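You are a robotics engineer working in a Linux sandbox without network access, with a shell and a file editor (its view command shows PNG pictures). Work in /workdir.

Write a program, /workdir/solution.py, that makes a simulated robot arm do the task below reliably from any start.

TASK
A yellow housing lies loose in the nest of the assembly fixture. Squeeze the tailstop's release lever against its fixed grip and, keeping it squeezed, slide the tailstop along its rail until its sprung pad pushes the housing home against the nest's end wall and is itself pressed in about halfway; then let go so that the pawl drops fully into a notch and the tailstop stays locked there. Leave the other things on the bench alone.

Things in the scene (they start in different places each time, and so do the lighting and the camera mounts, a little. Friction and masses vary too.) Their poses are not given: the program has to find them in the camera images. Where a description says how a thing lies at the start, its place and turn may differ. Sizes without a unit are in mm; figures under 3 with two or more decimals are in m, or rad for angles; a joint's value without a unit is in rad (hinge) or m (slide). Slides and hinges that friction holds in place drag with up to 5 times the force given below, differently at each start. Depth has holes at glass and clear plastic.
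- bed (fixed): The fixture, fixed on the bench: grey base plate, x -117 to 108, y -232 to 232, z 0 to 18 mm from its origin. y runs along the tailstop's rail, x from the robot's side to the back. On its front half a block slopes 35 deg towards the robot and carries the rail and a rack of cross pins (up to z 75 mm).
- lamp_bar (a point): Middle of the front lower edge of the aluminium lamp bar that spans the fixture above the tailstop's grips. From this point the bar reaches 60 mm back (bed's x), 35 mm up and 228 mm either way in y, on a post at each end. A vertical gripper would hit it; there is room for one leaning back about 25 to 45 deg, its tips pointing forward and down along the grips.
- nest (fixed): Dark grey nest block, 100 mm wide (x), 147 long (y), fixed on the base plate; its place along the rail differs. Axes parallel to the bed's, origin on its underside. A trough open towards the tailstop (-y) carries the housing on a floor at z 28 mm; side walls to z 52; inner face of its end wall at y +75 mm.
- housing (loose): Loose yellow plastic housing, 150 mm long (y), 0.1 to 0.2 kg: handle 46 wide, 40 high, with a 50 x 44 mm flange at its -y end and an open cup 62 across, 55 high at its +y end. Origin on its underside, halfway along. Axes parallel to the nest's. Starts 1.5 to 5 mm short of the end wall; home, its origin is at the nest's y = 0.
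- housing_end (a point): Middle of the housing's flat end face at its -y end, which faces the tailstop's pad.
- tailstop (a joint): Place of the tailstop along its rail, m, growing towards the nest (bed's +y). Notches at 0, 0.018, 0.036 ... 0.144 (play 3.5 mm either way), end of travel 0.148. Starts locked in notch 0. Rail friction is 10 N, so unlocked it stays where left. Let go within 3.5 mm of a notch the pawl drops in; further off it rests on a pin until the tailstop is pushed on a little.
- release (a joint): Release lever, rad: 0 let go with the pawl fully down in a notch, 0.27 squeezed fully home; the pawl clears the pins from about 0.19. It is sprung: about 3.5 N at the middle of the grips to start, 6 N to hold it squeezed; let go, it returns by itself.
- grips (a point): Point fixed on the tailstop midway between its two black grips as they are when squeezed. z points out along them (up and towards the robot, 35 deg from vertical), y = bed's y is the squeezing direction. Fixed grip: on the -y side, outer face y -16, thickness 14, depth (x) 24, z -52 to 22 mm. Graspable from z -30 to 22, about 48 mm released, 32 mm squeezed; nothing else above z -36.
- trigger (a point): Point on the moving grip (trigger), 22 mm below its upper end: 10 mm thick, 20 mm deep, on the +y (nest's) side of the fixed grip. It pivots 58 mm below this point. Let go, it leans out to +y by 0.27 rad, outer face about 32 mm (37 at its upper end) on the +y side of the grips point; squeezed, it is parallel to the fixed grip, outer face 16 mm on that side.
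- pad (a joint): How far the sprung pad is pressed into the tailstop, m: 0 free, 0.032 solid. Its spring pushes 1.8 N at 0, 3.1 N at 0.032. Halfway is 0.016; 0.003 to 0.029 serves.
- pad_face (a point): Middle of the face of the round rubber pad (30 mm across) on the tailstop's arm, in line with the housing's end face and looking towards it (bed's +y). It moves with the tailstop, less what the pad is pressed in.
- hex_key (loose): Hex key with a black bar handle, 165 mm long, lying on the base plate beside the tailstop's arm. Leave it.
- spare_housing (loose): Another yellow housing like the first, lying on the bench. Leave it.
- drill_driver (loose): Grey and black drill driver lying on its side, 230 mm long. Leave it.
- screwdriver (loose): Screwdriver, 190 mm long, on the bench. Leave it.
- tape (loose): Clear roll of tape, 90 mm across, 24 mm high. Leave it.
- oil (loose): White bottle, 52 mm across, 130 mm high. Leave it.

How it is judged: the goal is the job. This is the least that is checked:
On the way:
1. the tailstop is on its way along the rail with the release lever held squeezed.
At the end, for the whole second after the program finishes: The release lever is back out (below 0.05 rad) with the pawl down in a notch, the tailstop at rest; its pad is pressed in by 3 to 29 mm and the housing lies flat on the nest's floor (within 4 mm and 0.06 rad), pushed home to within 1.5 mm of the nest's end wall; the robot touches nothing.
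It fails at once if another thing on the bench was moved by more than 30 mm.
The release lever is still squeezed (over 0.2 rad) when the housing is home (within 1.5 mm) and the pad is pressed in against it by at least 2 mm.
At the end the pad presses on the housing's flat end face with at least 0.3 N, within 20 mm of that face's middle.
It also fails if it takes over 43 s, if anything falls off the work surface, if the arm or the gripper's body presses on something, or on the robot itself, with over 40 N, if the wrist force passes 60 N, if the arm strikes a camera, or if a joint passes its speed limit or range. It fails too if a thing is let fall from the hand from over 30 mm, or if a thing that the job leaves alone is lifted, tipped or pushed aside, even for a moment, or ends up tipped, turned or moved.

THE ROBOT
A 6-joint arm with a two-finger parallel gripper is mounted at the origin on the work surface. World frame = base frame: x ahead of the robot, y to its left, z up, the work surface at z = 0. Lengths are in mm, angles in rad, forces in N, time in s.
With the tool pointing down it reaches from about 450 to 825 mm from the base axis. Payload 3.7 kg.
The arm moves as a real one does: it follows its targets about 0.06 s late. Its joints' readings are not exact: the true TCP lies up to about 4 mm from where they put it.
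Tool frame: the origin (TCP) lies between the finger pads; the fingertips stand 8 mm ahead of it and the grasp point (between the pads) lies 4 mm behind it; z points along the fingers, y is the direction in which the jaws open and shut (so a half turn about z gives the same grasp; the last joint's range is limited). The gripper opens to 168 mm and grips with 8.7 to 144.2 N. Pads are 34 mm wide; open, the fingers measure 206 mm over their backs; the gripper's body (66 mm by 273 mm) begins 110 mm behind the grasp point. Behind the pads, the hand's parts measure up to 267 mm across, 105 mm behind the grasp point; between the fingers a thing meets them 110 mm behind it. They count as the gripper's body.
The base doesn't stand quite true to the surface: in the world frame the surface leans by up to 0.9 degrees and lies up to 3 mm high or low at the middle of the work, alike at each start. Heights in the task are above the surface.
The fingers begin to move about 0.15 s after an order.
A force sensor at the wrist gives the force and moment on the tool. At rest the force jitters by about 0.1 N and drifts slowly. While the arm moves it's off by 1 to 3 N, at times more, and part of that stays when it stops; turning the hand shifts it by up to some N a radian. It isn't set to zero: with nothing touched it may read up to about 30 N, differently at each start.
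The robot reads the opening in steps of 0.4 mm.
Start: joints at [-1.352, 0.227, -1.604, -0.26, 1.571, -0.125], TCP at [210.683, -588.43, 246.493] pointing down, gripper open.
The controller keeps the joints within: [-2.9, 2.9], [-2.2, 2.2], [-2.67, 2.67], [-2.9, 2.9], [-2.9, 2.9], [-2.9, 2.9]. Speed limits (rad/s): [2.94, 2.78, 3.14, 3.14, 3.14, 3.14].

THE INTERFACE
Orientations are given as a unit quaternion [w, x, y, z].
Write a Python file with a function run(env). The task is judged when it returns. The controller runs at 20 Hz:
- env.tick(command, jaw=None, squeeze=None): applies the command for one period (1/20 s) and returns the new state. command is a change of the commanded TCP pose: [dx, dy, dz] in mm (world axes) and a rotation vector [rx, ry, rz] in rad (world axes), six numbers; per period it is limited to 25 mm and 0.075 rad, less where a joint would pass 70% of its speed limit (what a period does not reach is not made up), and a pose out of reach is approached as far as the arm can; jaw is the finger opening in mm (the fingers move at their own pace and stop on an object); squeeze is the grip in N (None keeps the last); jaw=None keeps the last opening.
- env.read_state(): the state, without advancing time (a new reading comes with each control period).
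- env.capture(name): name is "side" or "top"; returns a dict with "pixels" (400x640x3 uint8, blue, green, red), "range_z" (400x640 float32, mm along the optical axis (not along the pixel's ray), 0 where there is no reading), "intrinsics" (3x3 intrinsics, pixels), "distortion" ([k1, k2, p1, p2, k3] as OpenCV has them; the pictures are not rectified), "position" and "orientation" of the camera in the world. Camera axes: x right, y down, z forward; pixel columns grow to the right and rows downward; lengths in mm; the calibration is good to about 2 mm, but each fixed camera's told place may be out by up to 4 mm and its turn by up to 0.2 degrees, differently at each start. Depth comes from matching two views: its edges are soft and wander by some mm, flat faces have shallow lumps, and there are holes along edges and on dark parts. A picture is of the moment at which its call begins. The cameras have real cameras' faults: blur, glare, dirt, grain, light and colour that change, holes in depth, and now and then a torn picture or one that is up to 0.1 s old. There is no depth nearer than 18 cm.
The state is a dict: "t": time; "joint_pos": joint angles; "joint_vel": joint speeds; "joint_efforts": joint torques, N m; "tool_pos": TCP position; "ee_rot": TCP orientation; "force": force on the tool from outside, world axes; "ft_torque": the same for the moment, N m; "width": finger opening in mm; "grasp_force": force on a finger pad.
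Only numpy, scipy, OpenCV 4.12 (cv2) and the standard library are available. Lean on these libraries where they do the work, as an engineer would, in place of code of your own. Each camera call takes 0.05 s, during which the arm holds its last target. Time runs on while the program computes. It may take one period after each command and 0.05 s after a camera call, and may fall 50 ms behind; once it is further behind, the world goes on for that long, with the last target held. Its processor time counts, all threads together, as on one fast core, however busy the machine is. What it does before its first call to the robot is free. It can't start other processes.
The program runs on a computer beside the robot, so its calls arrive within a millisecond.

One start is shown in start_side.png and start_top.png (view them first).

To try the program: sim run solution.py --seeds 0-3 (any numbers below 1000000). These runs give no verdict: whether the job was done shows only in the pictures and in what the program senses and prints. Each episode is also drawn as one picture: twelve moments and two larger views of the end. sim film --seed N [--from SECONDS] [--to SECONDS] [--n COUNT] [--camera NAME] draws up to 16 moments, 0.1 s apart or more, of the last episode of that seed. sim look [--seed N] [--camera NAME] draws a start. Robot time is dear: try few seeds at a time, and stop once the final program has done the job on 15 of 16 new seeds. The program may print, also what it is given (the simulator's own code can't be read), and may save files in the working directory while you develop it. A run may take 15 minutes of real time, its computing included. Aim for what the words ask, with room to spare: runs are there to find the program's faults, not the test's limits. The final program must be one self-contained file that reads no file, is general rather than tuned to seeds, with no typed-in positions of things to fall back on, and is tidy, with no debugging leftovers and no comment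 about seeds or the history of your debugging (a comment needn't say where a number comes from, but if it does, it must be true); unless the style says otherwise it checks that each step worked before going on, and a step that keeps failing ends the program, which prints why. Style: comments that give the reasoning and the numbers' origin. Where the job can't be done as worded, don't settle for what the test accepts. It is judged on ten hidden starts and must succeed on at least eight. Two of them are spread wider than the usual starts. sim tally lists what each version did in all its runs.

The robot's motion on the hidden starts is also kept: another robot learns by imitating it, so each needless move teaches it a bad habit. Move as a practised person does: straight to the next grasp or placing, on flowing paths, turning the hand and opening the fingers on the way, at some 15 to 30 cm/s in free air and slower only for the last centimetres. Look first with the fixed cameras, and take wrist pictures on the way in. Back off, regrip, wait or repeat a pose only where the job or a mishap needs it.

View /workdir/start_side.png

View /workdir/start_top.png

```bash
cd /workdir; ls -la; sim --help; sim run --help; sim look --help; python3 -c "import matplotlib; print('mpl')"; nproc
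```

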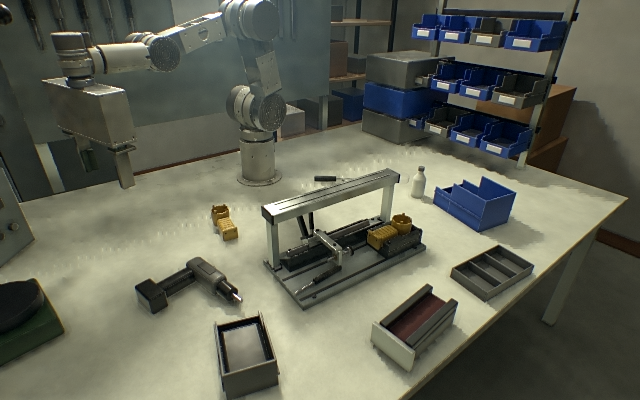

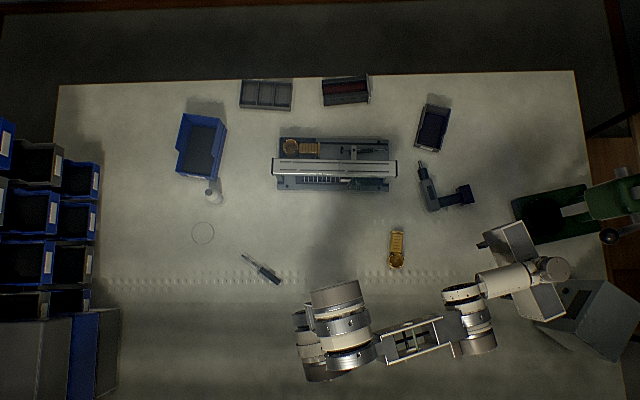

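```text
total 768
drwxr-xr-x  3 agent agent   4096 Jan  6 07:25 .
drwxr-xr-x 23 root  root    4096 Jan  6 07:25 ..
drwxr-xr-x  2 agent agent   4096 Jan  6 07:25 pics
-rw-r--r--  1 agent agent 370529 Jan  1  1970 start_side.png
-rw-r--r--  1 agent agent 399736 Jan  1  1970 start_top.png
usage: sim [-h] {run,look,film,tally} ...

positional arguments:
  {run,look,film,tally}

options:
  -h, --help            show this help message and exit
usage: sim run [-h] [--seeds SEEDS] [--film] program

positional arguments:
  program

options:
  -h, --help     show this help message and exit
  --seeds SEEDS
  --film
usage: sim look [-h] [--seed SEED] [--camera CAMERA]

options:
  -h, --help       show this help message and exit
  --seed SEED
  --camera CAMERA
4
Traceback (most recent call last):
  File "<string>", line 1, in <module>
    import matplotlib; print('mpl')
    ^^^^^^^^^^^^^^^^^
ModuleNotFoundError: No module named 'matplotlib'
```

```bash
cd /workdir; mkdir -p data; cat > grab.py <<'E'
import pickle,time,os
def run(env):
    s=env.read_state()
    c=[env.capture(n) for n in ("top","side","top","side","top","side")]
    n=len(os.listdir('data'))
    pickle.dump((s,c),open('data/g%02d_%d.pkl'%(n,os.getpid()),'wb'))
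    print(s); 
    for k in c[:2]: print({a:b for a,b in k.items() if a not in('pixels','range_z')})
E
sim run grab.py --seeds 0-5; ls data pics; sim look --seed 0 --camera foo; sim tally
```

```text
seed 0: ran (1.6 s)
  peaks (forces smoothed over 0.04 s; joint_speed as a share of its limit): {'wrist_N': 0.03, 'joint_speed': 0.0}
  printed:
    {'t': 0.0, 'joint_pos': array([-1.35210532,  0.22662218, -1.6049544 , -0.25952826,  1.57079976,
           -0.12510485]), 'joint_vel': array([ 0.00109364, -0.00060741, -0.00249403, -0.00118815, -0.00147151,
            0.00010839]), 'joint_efforts': array([ 2.78785029e-01, -4.96646448e+01,  3.36225297e+01, -8.77446082e+00,
            9.42507601e-04,  4.76422798e-03]), 'tool_pos': array([ 210.58498217, -588.00234739,  245.95965185]), 'ee_rot': array([-4.22723886e-04,  8.17637670e-01, -5.75732793e-01, -4.61712537e-04]), 'force': array([  4.42844894,   8.50713245, -14.24916912]), 'ft_torque': array([ 0.28094012, -0.01738869,  0.07742687]), 'grasp_force': 0.0, 'width': 168.048}
    {'intrinsics': array([[386.42222222,   0.        , 321.1       ],
           [  0.        , 386.56111111, 199.57777778],
           [  0.        ,   0.        ,   1.        ]]), 'distortion': array([ 8.700e-03, -5.664e-02, -3.500e-04,  8.000e-05,  3.764e-02]), 'position': array([ 202.18292238,  -30.77580232, 1550.87312379]), 'orientation': array([ 0.07163089, -0.69626137,  0.71053508, -0.07231198])}
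    {'intrinsics': array([[360.09444444,   0.        , 323.37777778],
           [  0.        , 359.63888889, 199.73888889],
           [  0.        ,   0.        ,   1.        ]]), 'distortion': array([-0.0562 ,  0.06441,  0.0006 ,  0.00081, -0.02084]), 'position': array([1303.41609048, -674.32029643,  664.32035978]), 'orientation': array([-0.46715339,  0.76918543,  0.37500389, -0.22247149])}
seed 1: ran (1.6 s)
  peaks (forces smoothed over 0.04 s; joint_speed as a share of its limit): {'wrist_N': 0.03, 'joint_speed': 0.0}
  printed:
    {'t': 0.0, 'joint_pos': array([-1.35210318,  0.22662414, -1.60495739, -0.25953039,  1.57080036,
           -0.12509918]), 'joint_vel': array([-0.00020313,  0.00030672, -0.00221745, -0.00048574,  0.00213699,
            0.00174461]), 'joint_efforts': array([ 2.81357038e-01, -4.96801977e+01,  3.36283999e+01, -8.77269943e+00,
            1.40488961e-02,  1.10649480e-02]), 'tool_pos': array([ 210.58628506, -588.00123318,  245.95729651]), 'ee_rot': array([-4.23895560e-04,  8.17636654e-01, -5.75734235e-01, -4.62553174e-04]), 'force': array([ 1.26565208, -8.11319654, -3.67442457]), 'ft_torque': array([ 0.02380696, -0.00059109,  0.01657064]), 'grasp_force': 0.0, 'width': 168.048}
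    {'intrinsics': array([[386.42222222,   0.        , 321.1       ],
           [  0.        , 386.56111111, 199.57777778],
           [  0.        ,   0.        ,   1.        ]]), 'distortion': array([ 8.700e-03, -5.664e-02, -3.500e-04,  8.000e-05,  3.764e-02]), 'position': array([ 187.29029926,  -20.93828232, 1573.60409726]), 'orientation': array([ 0.07521164, -0.69018103,  0.71602295, -0.07283194])}
    {'intrinsics': array([[360.09444444,   0.        , 323.37777778],
           [  0.        , 359.63888889, 199.73888889],
           [  0.        ,   0.        ,   1.        ]]), 'distortion': array([-0.0562 ,  0.06441,  0.0006 ,  0.00081, -0.02084]), 'position': array([1303.01434691, -659.77103283,  678.48832026]), 'orientation': array([-0.45757898,  0.77937996,  0.36095491, -0.22999982])}
seed 2: ran (1.6 s)
  peaks (forces smoothed over 0.04 s; joint_speed as a share of its limit): {'wrist_N': 0.03, 'joint_speed': 0.0}
  printed:
    {'t': 0.0, 'joint_pos': array([-1.35210029,  0.22662422, -1.60495601, -0.25952846,  1.57079803,
           -0.12509746]), 'joint_vel': array([-0.00043698, -0.00086408,  0.00057636,  0.00026889,  0.00122835,
           -0.00127048]), 'joint_efforts': array([ 2.78827637e-01, -4.96906526e+01,  3.36220662e+01, -8.77469726e+00,
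            2.01871792e-03, -8.52358993e-03]), 'tool_pos': array([ 210.58727384, -588.00072282,  245.95755744]), 'ee_rot': array([-4.23243713e-04,  8.17636990e-01, -5.75733757e-01, -4.63571802e-04]), 'force': array([ -0.33114254,  -3.08908497, -12.22907651]), 'ft_torque': array([ 0.06990723, -0.18343145,  0.04512707]), 'grasp_force': 0.0, 'width': 168.048}
    {'intrinsics': array([[386.42222222,   0.        , 321.1       ],
           [  0.        , 386.56111111, 199.57777778],
           [  0.        ,   0.        ,   1.        ]]), 'distortion': array([ 8.700e-03, -5.664e-02, -3.500e-04,  8.000e-05,  3.764e-02]), 'position': array([ 196.98512981,   -3.02384471, 1576.60355935]), 'orientation': array([ 0.06862473, -0.67505012,  0.7304761 , -0.07747674])}
    {'intrinsics': array([[360.09444444,   0.        , 323.37777778],
           [  0.        , 359.63888889, 199.73888889],
           [  0.        ,   0.        ,   1.        ]]), 'distortion': array([-0.0562 ,  0.06441,  0.0006 ,  0.00081, -0.02084]), 'position': array([1298.86647974, -657.05306408,  699.91482293]), 'orientation': array([-0.44876237,  0.7772351 ,  0.38381922, -0.21725732])}
seed 3: ran (1.6 s)
  peaks (forces smoothed over 0.04 s; joint_speed as a share of its limit): {'wrist_N': 0.03, 'joint_speed': 0.0}
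  printed:
    {'t': 0.0, 'joint_pos': array([-1.35210237,  0.22662383, -1.60495815, -0.2595287 ,  1.57080325,
           -0.12510031]), 'joint_vel': array([-0.0007458 ,  0.0009131 , -0.0004109 ,  0.00064217, -0.00027836,
           -0.00083011]), 'joint_efforts': array([ 2.68900726e-01, -4.97082177e+01,  3.36193942e+01, -8.76139086e+00,
            7.61559833e-03, -1.68088750e-03]), 'tool_pos': array([ 210.58744723, -588.00009707,  245.95668647]), 'ee_rot': array([-4.25683084e-04,  8.17637210e-01, -5.75733443e-01, -4.62373133e-04]), 'force': array([ 4.01635593, -0.00613787,  0.39463158]), 'ft_torque': array([-0.0069924 , -0.05127494,  0.03554636]), 'grasp_force': 0.0, 'width': 168.048}
    {'intrinsics': array([[386.42222222,   0.        , 321.1       ],
           [  0.        , 386.56111111, 199.57777778],
           [  0.        ,   0.        ,   1.        ]]), 'distortion': array([ 8.700e-03, -5.664e-02, -3.500e-04,  8.000e-05,  3.764e-02]), 'position': array([ 210.2555732 ,  -19.94546464, 1577.86891466]), 'orientation': array([-0.06643233,  0.71207356, -0.69615   ,  0.06255539])}
    {'intrinsics': array([[360.09444444,   0.        , 323.37777778],
           [  0.        , 359.63888889, 199.73888889],
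           [  0.        ,   0.        ,   1.        ]]), 'distortion': array([-0.0562 ,  0.06441,  0.0006 ,  0.00081, -0.02084]), 'position': array([1283.00598367, -652.38335865,  664.17905446]), 'orientation': array([-0.46384039,  0.7681762 ,  0.37817872, -0.22746051])}
seed 4: ran (1.6 s)
  peaks (forces smoothed over 0.04 s; joint_speed as a share of its limit): {'wrist_N': 0.03, 'joint_speed': 0.0}
  printed:
    {'t': 0.0, 'joint_pos': array([-1.35210267,  0.22662423, -1.60495662, -0.25952698,  1.57080081,
           -0.12510046]), 'joint_vel': array([-4.90353982e-05,  4.20209406e-04, -1.14950741e-03, -1.24474266e-03,
           -7.73420184e-04,  5.54453956e-04]), 'joint_efforts': array([ 2.76759195e-01, -4.96998551e+01,  3.36193410e+01, -8.76999381e+00,
           -8.58834733e-03, -6.47038817e-03]), 'tool_pos': array([ 210.58655351, -588.00036831,  245.95687828]), 'ee_rot': array([-4.24978897e-04,  8.17637166e-01, -5.75733506e-01, -4.63410452e-04]), 'force': array([-10.00715908,  -0.84608585,  -3.02178048]), 'ft_torque': array([-0.04527739,  0.27328937,  0.08099342]), 'grasp_force': 0.0, 'width': 168.048}
    {'intrinsics': array([[386.42222222,   0.        , 321.1       ],
           [  0.        , 386.56111111, 199.57777778],
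           [  0.        ,   0.        ,   1.        ]]), 'distortion': array([ 8.700e-03, -5.664e-02, -3.500e-04,  8.000e-05,  3.764e-02]), 'position': array([ 187.96252505,  -33.74706241, 1577.87428694]), 'orientation': array([-0.07549012,  0.72870345, -0.6767065 ,  0.07321771])}
    {'intrinsics': array([[360.09444444,   0.        , 323.37777778],
           [  0.        , 359.63888889, 199.73888889],
           [  0.        ,   0.        ,   1.        ]]), 'distortion': array([-0.0562 ,  0.06441,  0.0006 ,  0.00081, -0.02084]), 'position': array([1318.82902366, -686.21285407,  692.90134804]), 'orientation': array([-0.46316016,  0.76691333,  0.38025783, -0.22963143])}
seed 5: ran (1.6 s)
  peaks (forces smoothed over 0.04 s; joint_speed as a share of its limit): {'wrist_N': 0.03, 'joint_speed': 0.0}
  printed:
    {'t': 0.0, 'joint_pos': array([-1.35210221,  0.22662196, -1.60495717, -0.25953197,  1.57080122,
           -0.12510315]), 'joint_vel': array([ 6.65469087e-04,  1.95523189e-03, -1.53034917e-03, -2.08140713e-03,
            6.70038025e-04,  7.89039855e-05]), 'joint_efforts': array([ 2.77932377e-01, -4.97215930e+01,  3.36074613e+01, -8.76452716e+00,
           -1.17716660e-02,  5.54182696e-03]), 'tool_pos': array([ 210.58726208, -588.00166168,  245.95912984]), 'ee_rot': array([-4.22872998e-04,  8.17638076e-01, -5.75732217e-01, -4.60794101e-04]), 'force': array([  1.94490135, -10.00543068,  -1.95702188]), 'ft_torque': array([-0.68538288, -0.07587444, -0.29813904]), 'grasp_force': 0.0, 'width': 168.048}
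    {'intrinsics': array([[386.42222222,   0.        , 321.1       ],
           [  0.        , 386.56111111, 199.57777778],
           [  0.        ,   0.        ,   1.        ]]), 'distortion': array([ 8.700e-03, -5.664e-02, -3.500e-04,  8.000e-05,  3.764e-02]), 'position': array([ 196.15158837,   -8.45007119, 1564.88655817]), 'orientation': array([ 0.0684093 , -0.67250572,  0.73325489, -0.07344037])}
    {'intrinsics': array([[360.09444444,   0.        , 323.37777778],
           [  0.        , 359.63888889, 199.73888889],
           [  0.        ,   0.        ,   1.        ]]), 'distortion': array([-0.0562 ,  0.06441,  0.0006 ,  0.00081, -0.02084]), 'position': array([1287.16682287, -662.88212111,  682.92412604]), 'orientation': array([-0.46163009,  0.77619599,  0.36159744, -0.23165651])}
6 run
data:
g00_868.pkl
g01_867.pkl
g02_871.pkl
g03_870.pkl
g04_2161.pkl
g05_2158.pkl

pics:
version 1, grab.py: 6 runs, on seeds 0-5; peak wrist force 0 N, highest fall 0 mm, largest shift of a thing to be left alone 0 mm
The program as it stands hasn't run.
refused: cameras: side, top
```

```bash
cd /workdir; cat > lib.py <<'E'
import pickle,glob,numpy as np,cv2
from scipy.spatial.transform import Rotation as Rot
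def R(q): return Rot.from_quat([q[1],q[2],q[3],q[0]]).as_matrix()
def load():
    return [pickle.load(open(f,'rb')) for f in sorted(glob.glob('data/g*.pkl'))]
def cloud(c):
    v,u=np.mgrid[:400,:640]
    n=cv2.undistortPoints(np.stack([u,v],-1).reshape(-1,1,2).astype(np.float64),c['intrinsics'],c['distortion']).reshape(400,640,2)
    z=c['range_z']
    P=np.dstack([n*z[...,None],z])@R(c['orientation']).T+c['position']
    P[z==0]=np.nan
    return P
def proj(c,P):
    Q=(np.asarray(P,float).reshape(-1,3)-c['position'])@R(c['orientation'])
    return cv2.projectPoints(Q,np.zeros(3),np.zeros(3),c['intrinsics'],c['distortion'])[0].reshape(-1,2)
E
cat > v.py <<'E'
from lib import *
D=load()
for k,name,(w,h),f in((0,'top',(160,100),4),(1,'side',(220,160),3)):
  ims=[];ds=[]
  for s,c in D:
    c=c[k]; u,v=proj(c,[650,-50,60])[0].astype(int)
    sl=np.s_[v-h//2:v+h//2,u-w//2:u+w//2]
    im=(255*(c['pixels'][sl]/255.)**.7).astype(np.uint8)
    ims.append(cv2.resize(im,None,fx=f,fy=f,interpolation=cv2.INTER_CUBIC))
    Z=cloud(c)[...,2][sl]
    d=cv2.applyColorMap(np.clip(np.nan_to_num(Z)+10,0,255).astype(np.uint8),cv2.COLORMAP_TURBO); d[np.isnan(Z)]=0
    ds.append(cv2.resize(d,None,fx=f,fy=f,interpolation=cv2.INTER_NEAREST))
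  cv2.imwrite(f'pics/{name}.png',np.vstack([np.hstack(ims[:3]),np.hstack(ims[3:])]))
  cv2.imwrite(f'pics/{name}d.png',np.vstack([np.hstack(ds[:3]),np.hstack(ds[3:])]))
E
python3 v.py
```

View /workdir/pics/top.png

View /workdir/pics/topd.png

View /workdir/pics/side.png

View /workdir/pics/sided.png

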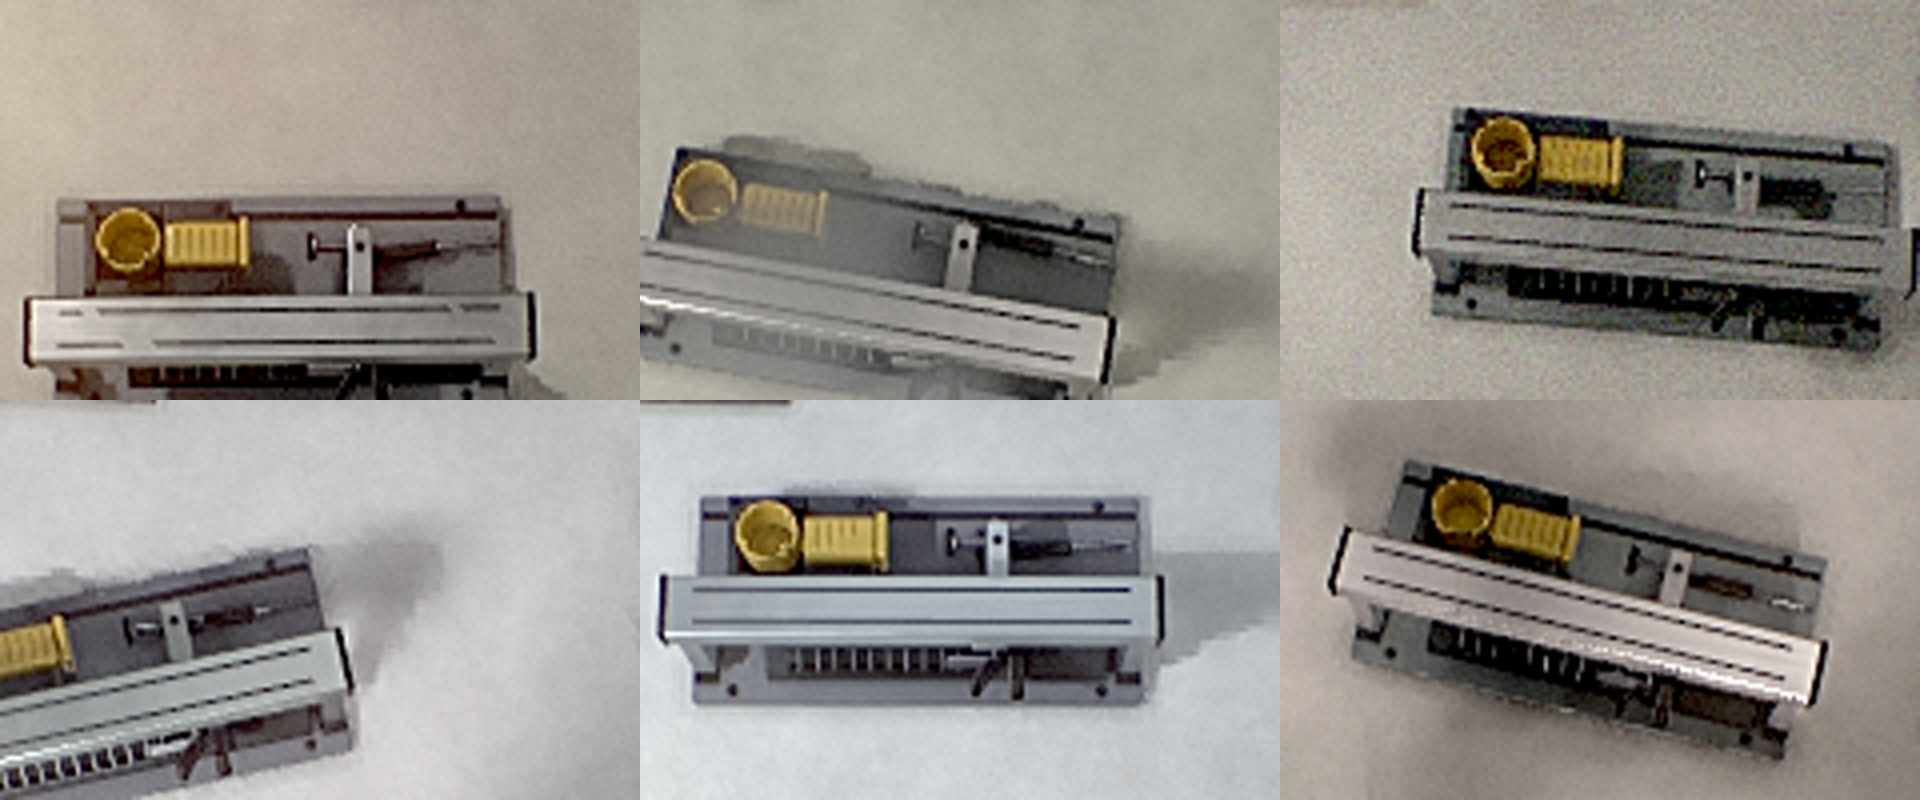

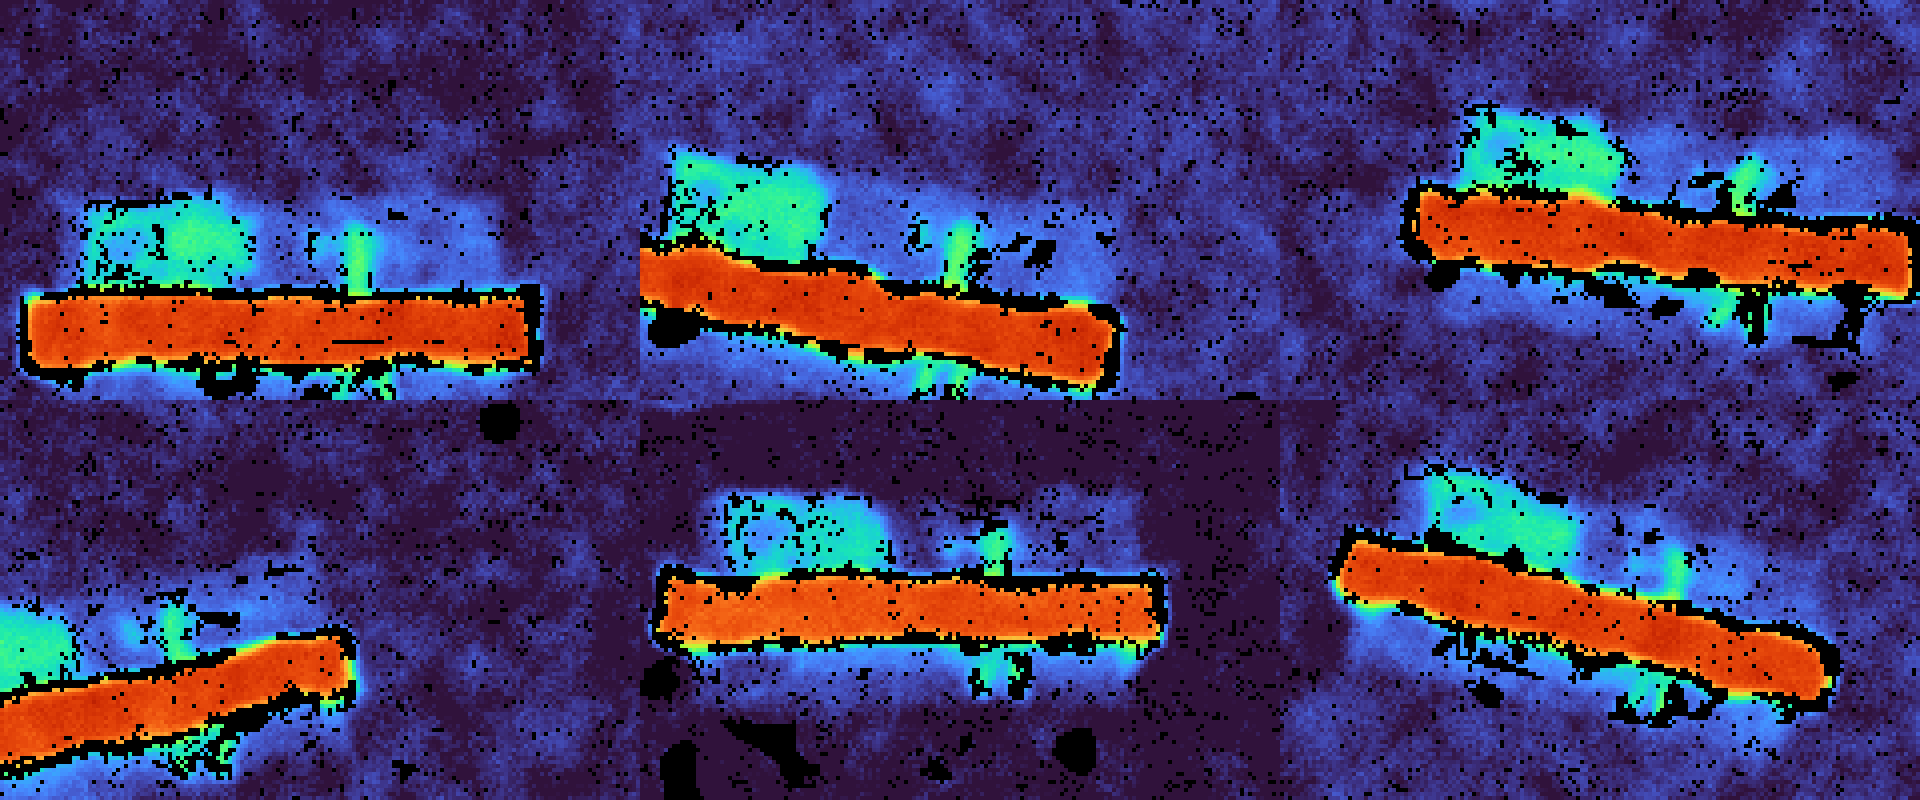

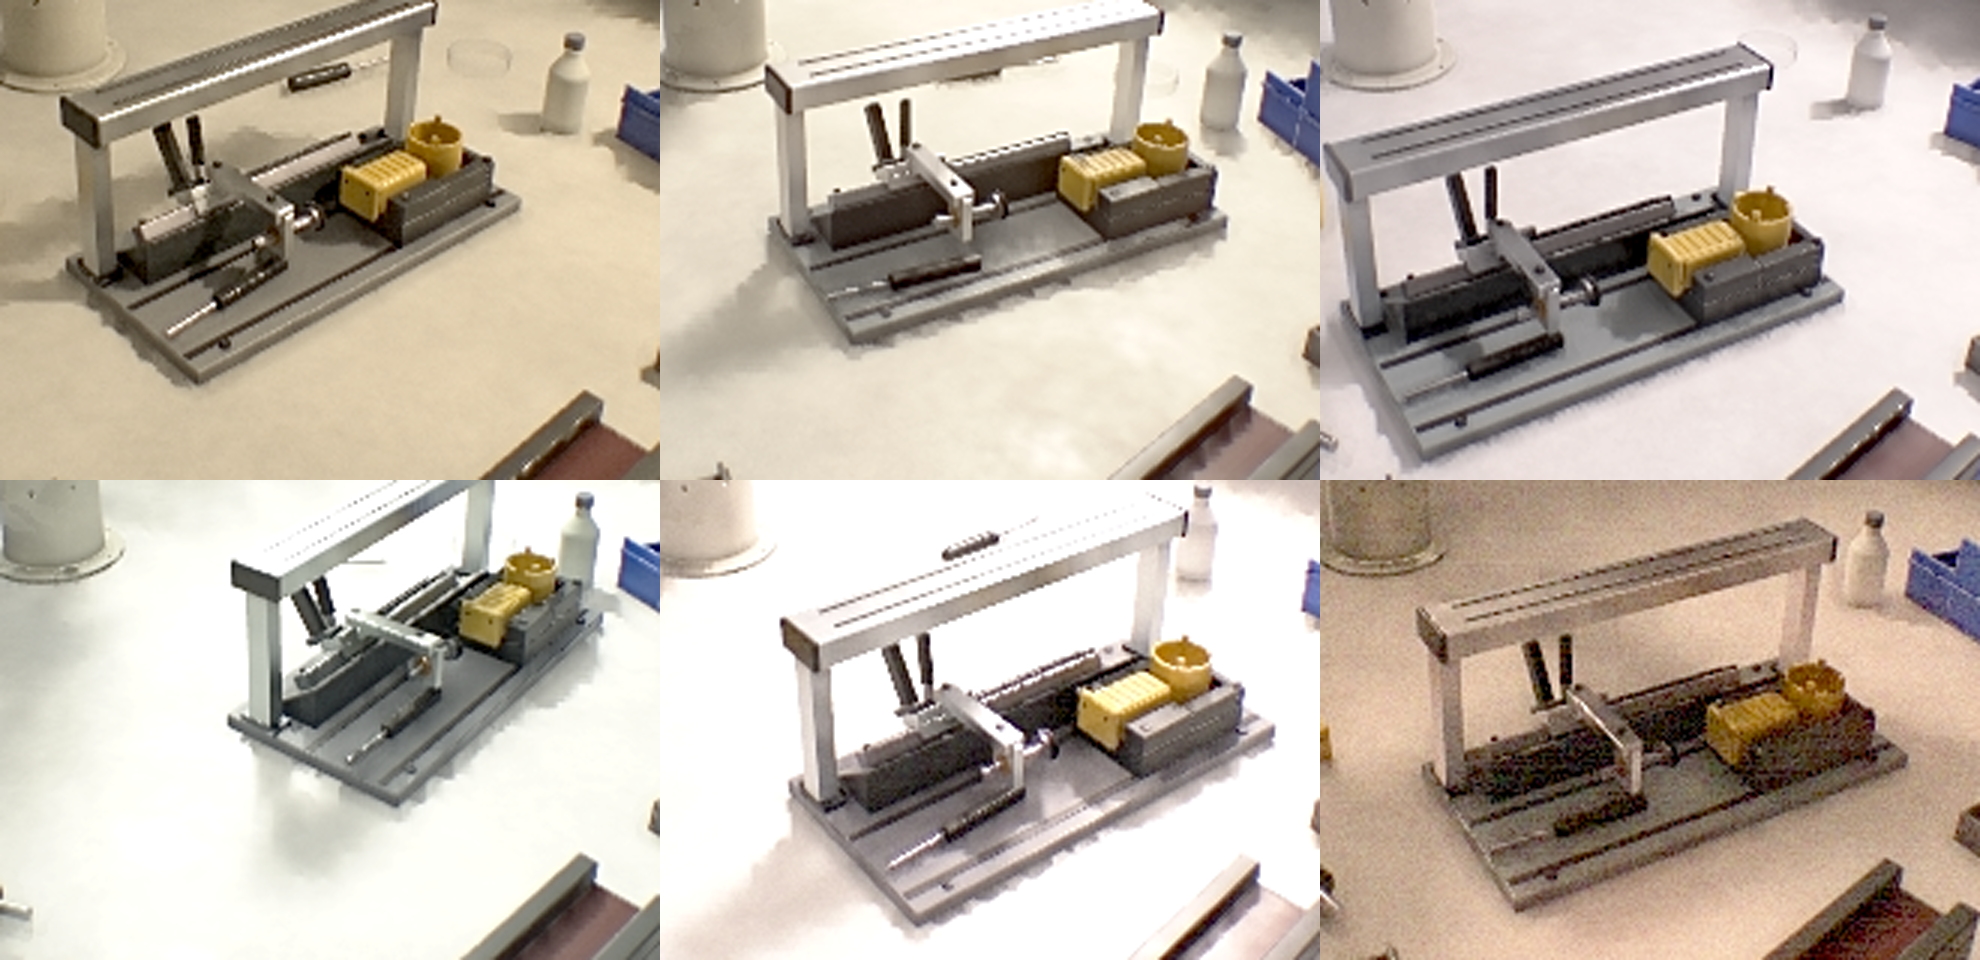

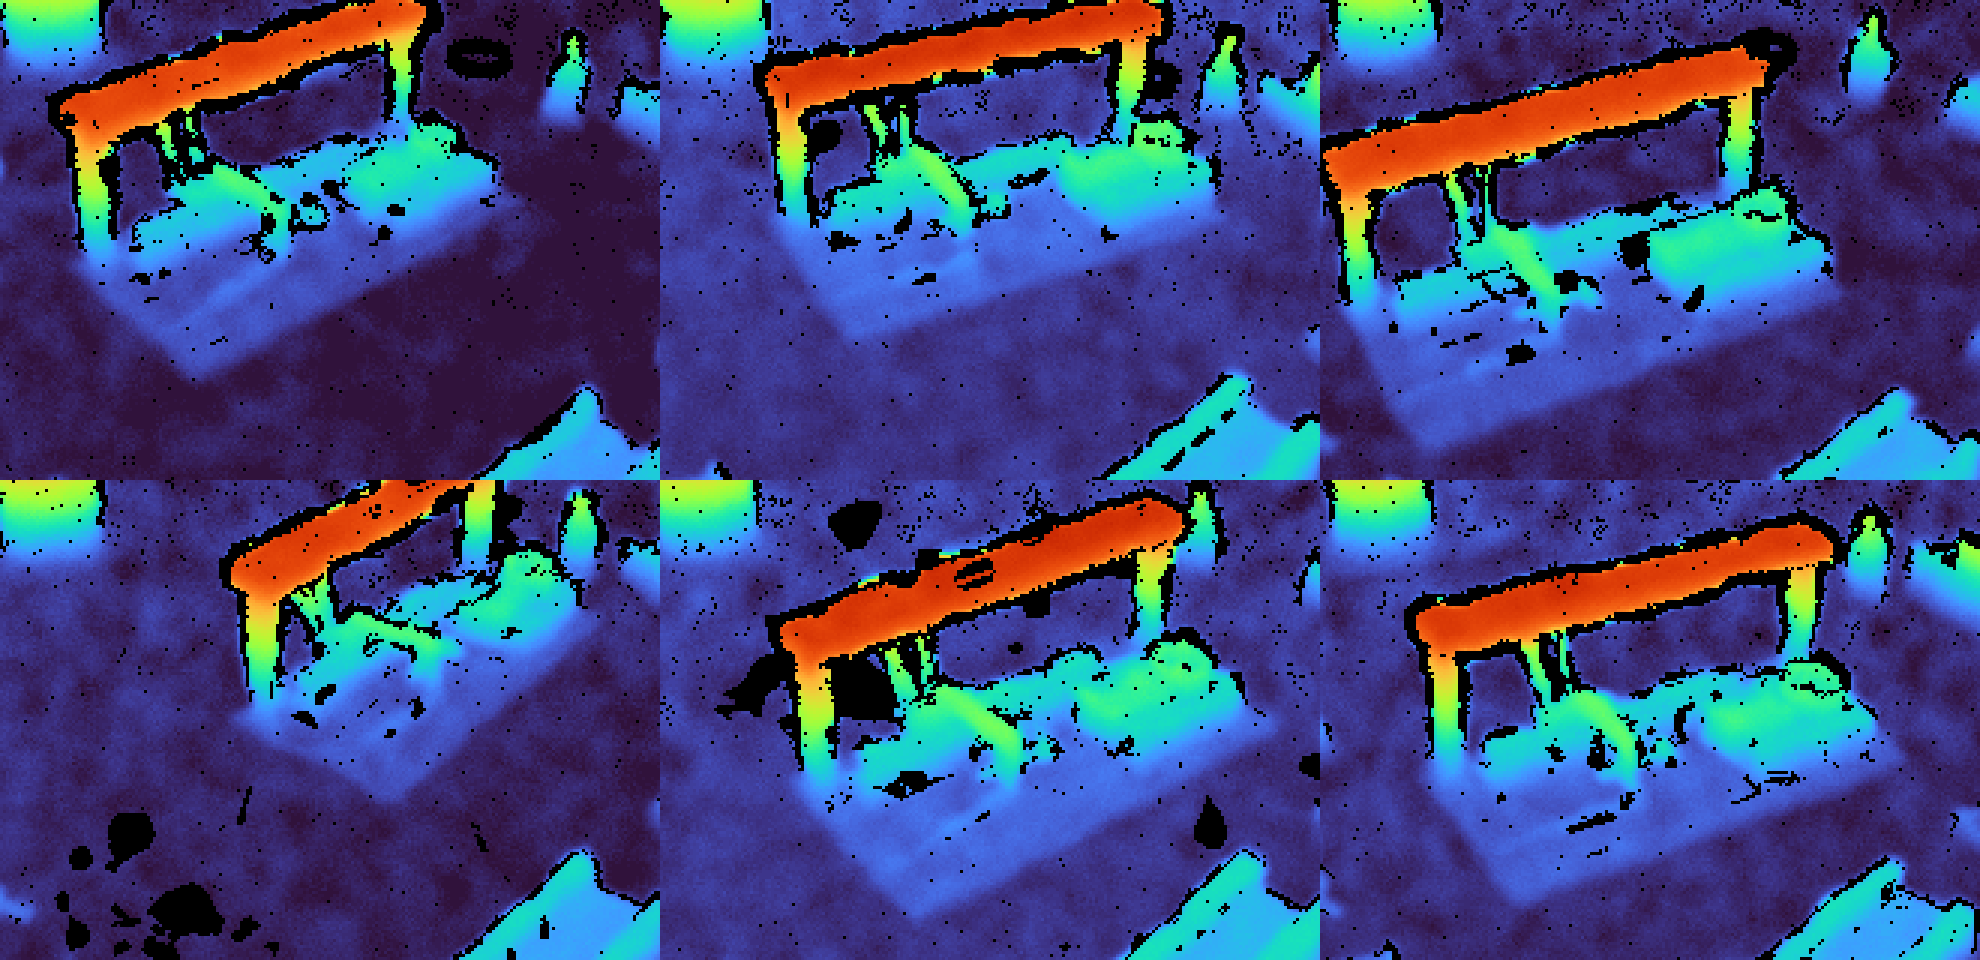

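```bash
cd /workdir; cat >> lib.py <<'E'
def plane(P):
    P=P.reshape(-1,3); P=P[np.isfinite(P[:,2])]
    P=P[(P[:,0]>300)&(P[:,0]<850)&(abs(P[:,1])<450)&(abs(P[:,2])<30)]
    A=np.c_[P[:,0]-600,P[:,1],np.ones(len(P))]; k=np.ones(len(P),bool)
    for t in (10,7,5,5):
        w=np.linalg.lstsq(A[k],P[k,2],rcond=None)[0]; k=abs(A@w-P[:,2])<t
    return w
def bar(c):
    P=cloud(c); w=plane(P)
    H=P[...,2]-(w[0]*(P[...,0]-600)+w[1]*P[...,1]+w[2])
    m=((H>185)&(H<260)&(P[...,0]>400)&(abs(P[...,1])<420)).astype(np.uint8)
    n,l,st,_=cv2.connectedComponentsWithStats(m)
    i=1+np.argmax(st[1:,4]); Q=P[l==i]
    ctr=Q.mean(0); v=np.linalg.svd(Q[:,:2]-ctr[:2],full_matrices=False)[2][0]; v*=np.sign(v[1])
    return ctr,np.arctan2(-v[0],v[1]),np.median(H[l==i]),w
E
cat > v.py <<'E'
from lib import *
np.set_printoptions(precision=4,suppress=True)
for s,c in load():
    print(*bar(c[0]),plane(cloud(c[1])), np.abs(c[0]['pixels']*1.-c[2]['pixels']).mean(),np.nanstd((cloud(c[0])-cloud(c[2]))[100:200,200:400,2]))
E
python3 v.py; sim look --seed 4 --camera side; ls pics
```

```text
[488.2761  -2.5177 204.3442] 0.020297085279172688 206.91260326360623 [-0.0091 -0.0054 -2.4219] [-0.0084 -0.0051 -7.3502] 3.2253502604166666 7.494613414207163
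[507.6669  43.6485 206.5269] -0.19237605400236496 204.9514006315739 [-0.0052  0.0004  2.0136] [-0.0114  0.0027  3.6904] 2.4522356770833333 7.518947885322332
[567.0723 -92.7258 206.3594] -0.16509398479383172 206.95831870237183 [-0.0021 -0.0055 -0.1029] [-0.0036 -0.0007 -3.7311] 8.10318359375 7.583837463460535
[508.7033 171.8432 202.6827] 0.18866449256037363 206.60167238453423 [-0.007   0.0025 -3.8098] [-0.0097  0.001  -2.7421] 2.5002174479166666 7.8889664002039535
[607.9539  11.3563 195.4604] -0.09065040166949653 207.78995477362628 [ -0.0034  -0.0001 -11.3608] [-0.007   0.0026  3.6011] 2.3641002604166665 8.030897317126442
[589.6755 -28.865  204.633 ] -0.1692800836009546 205.93086108641228 [-0.0056 -0.0031 -0.6402] [-0.0079  0.0011 -0.1915] 4.319588541666667 8.683722947645101
picture: /workdir/pics/look_2.png
look_2.png
side.png
sided.png
top.png
topd.png
```

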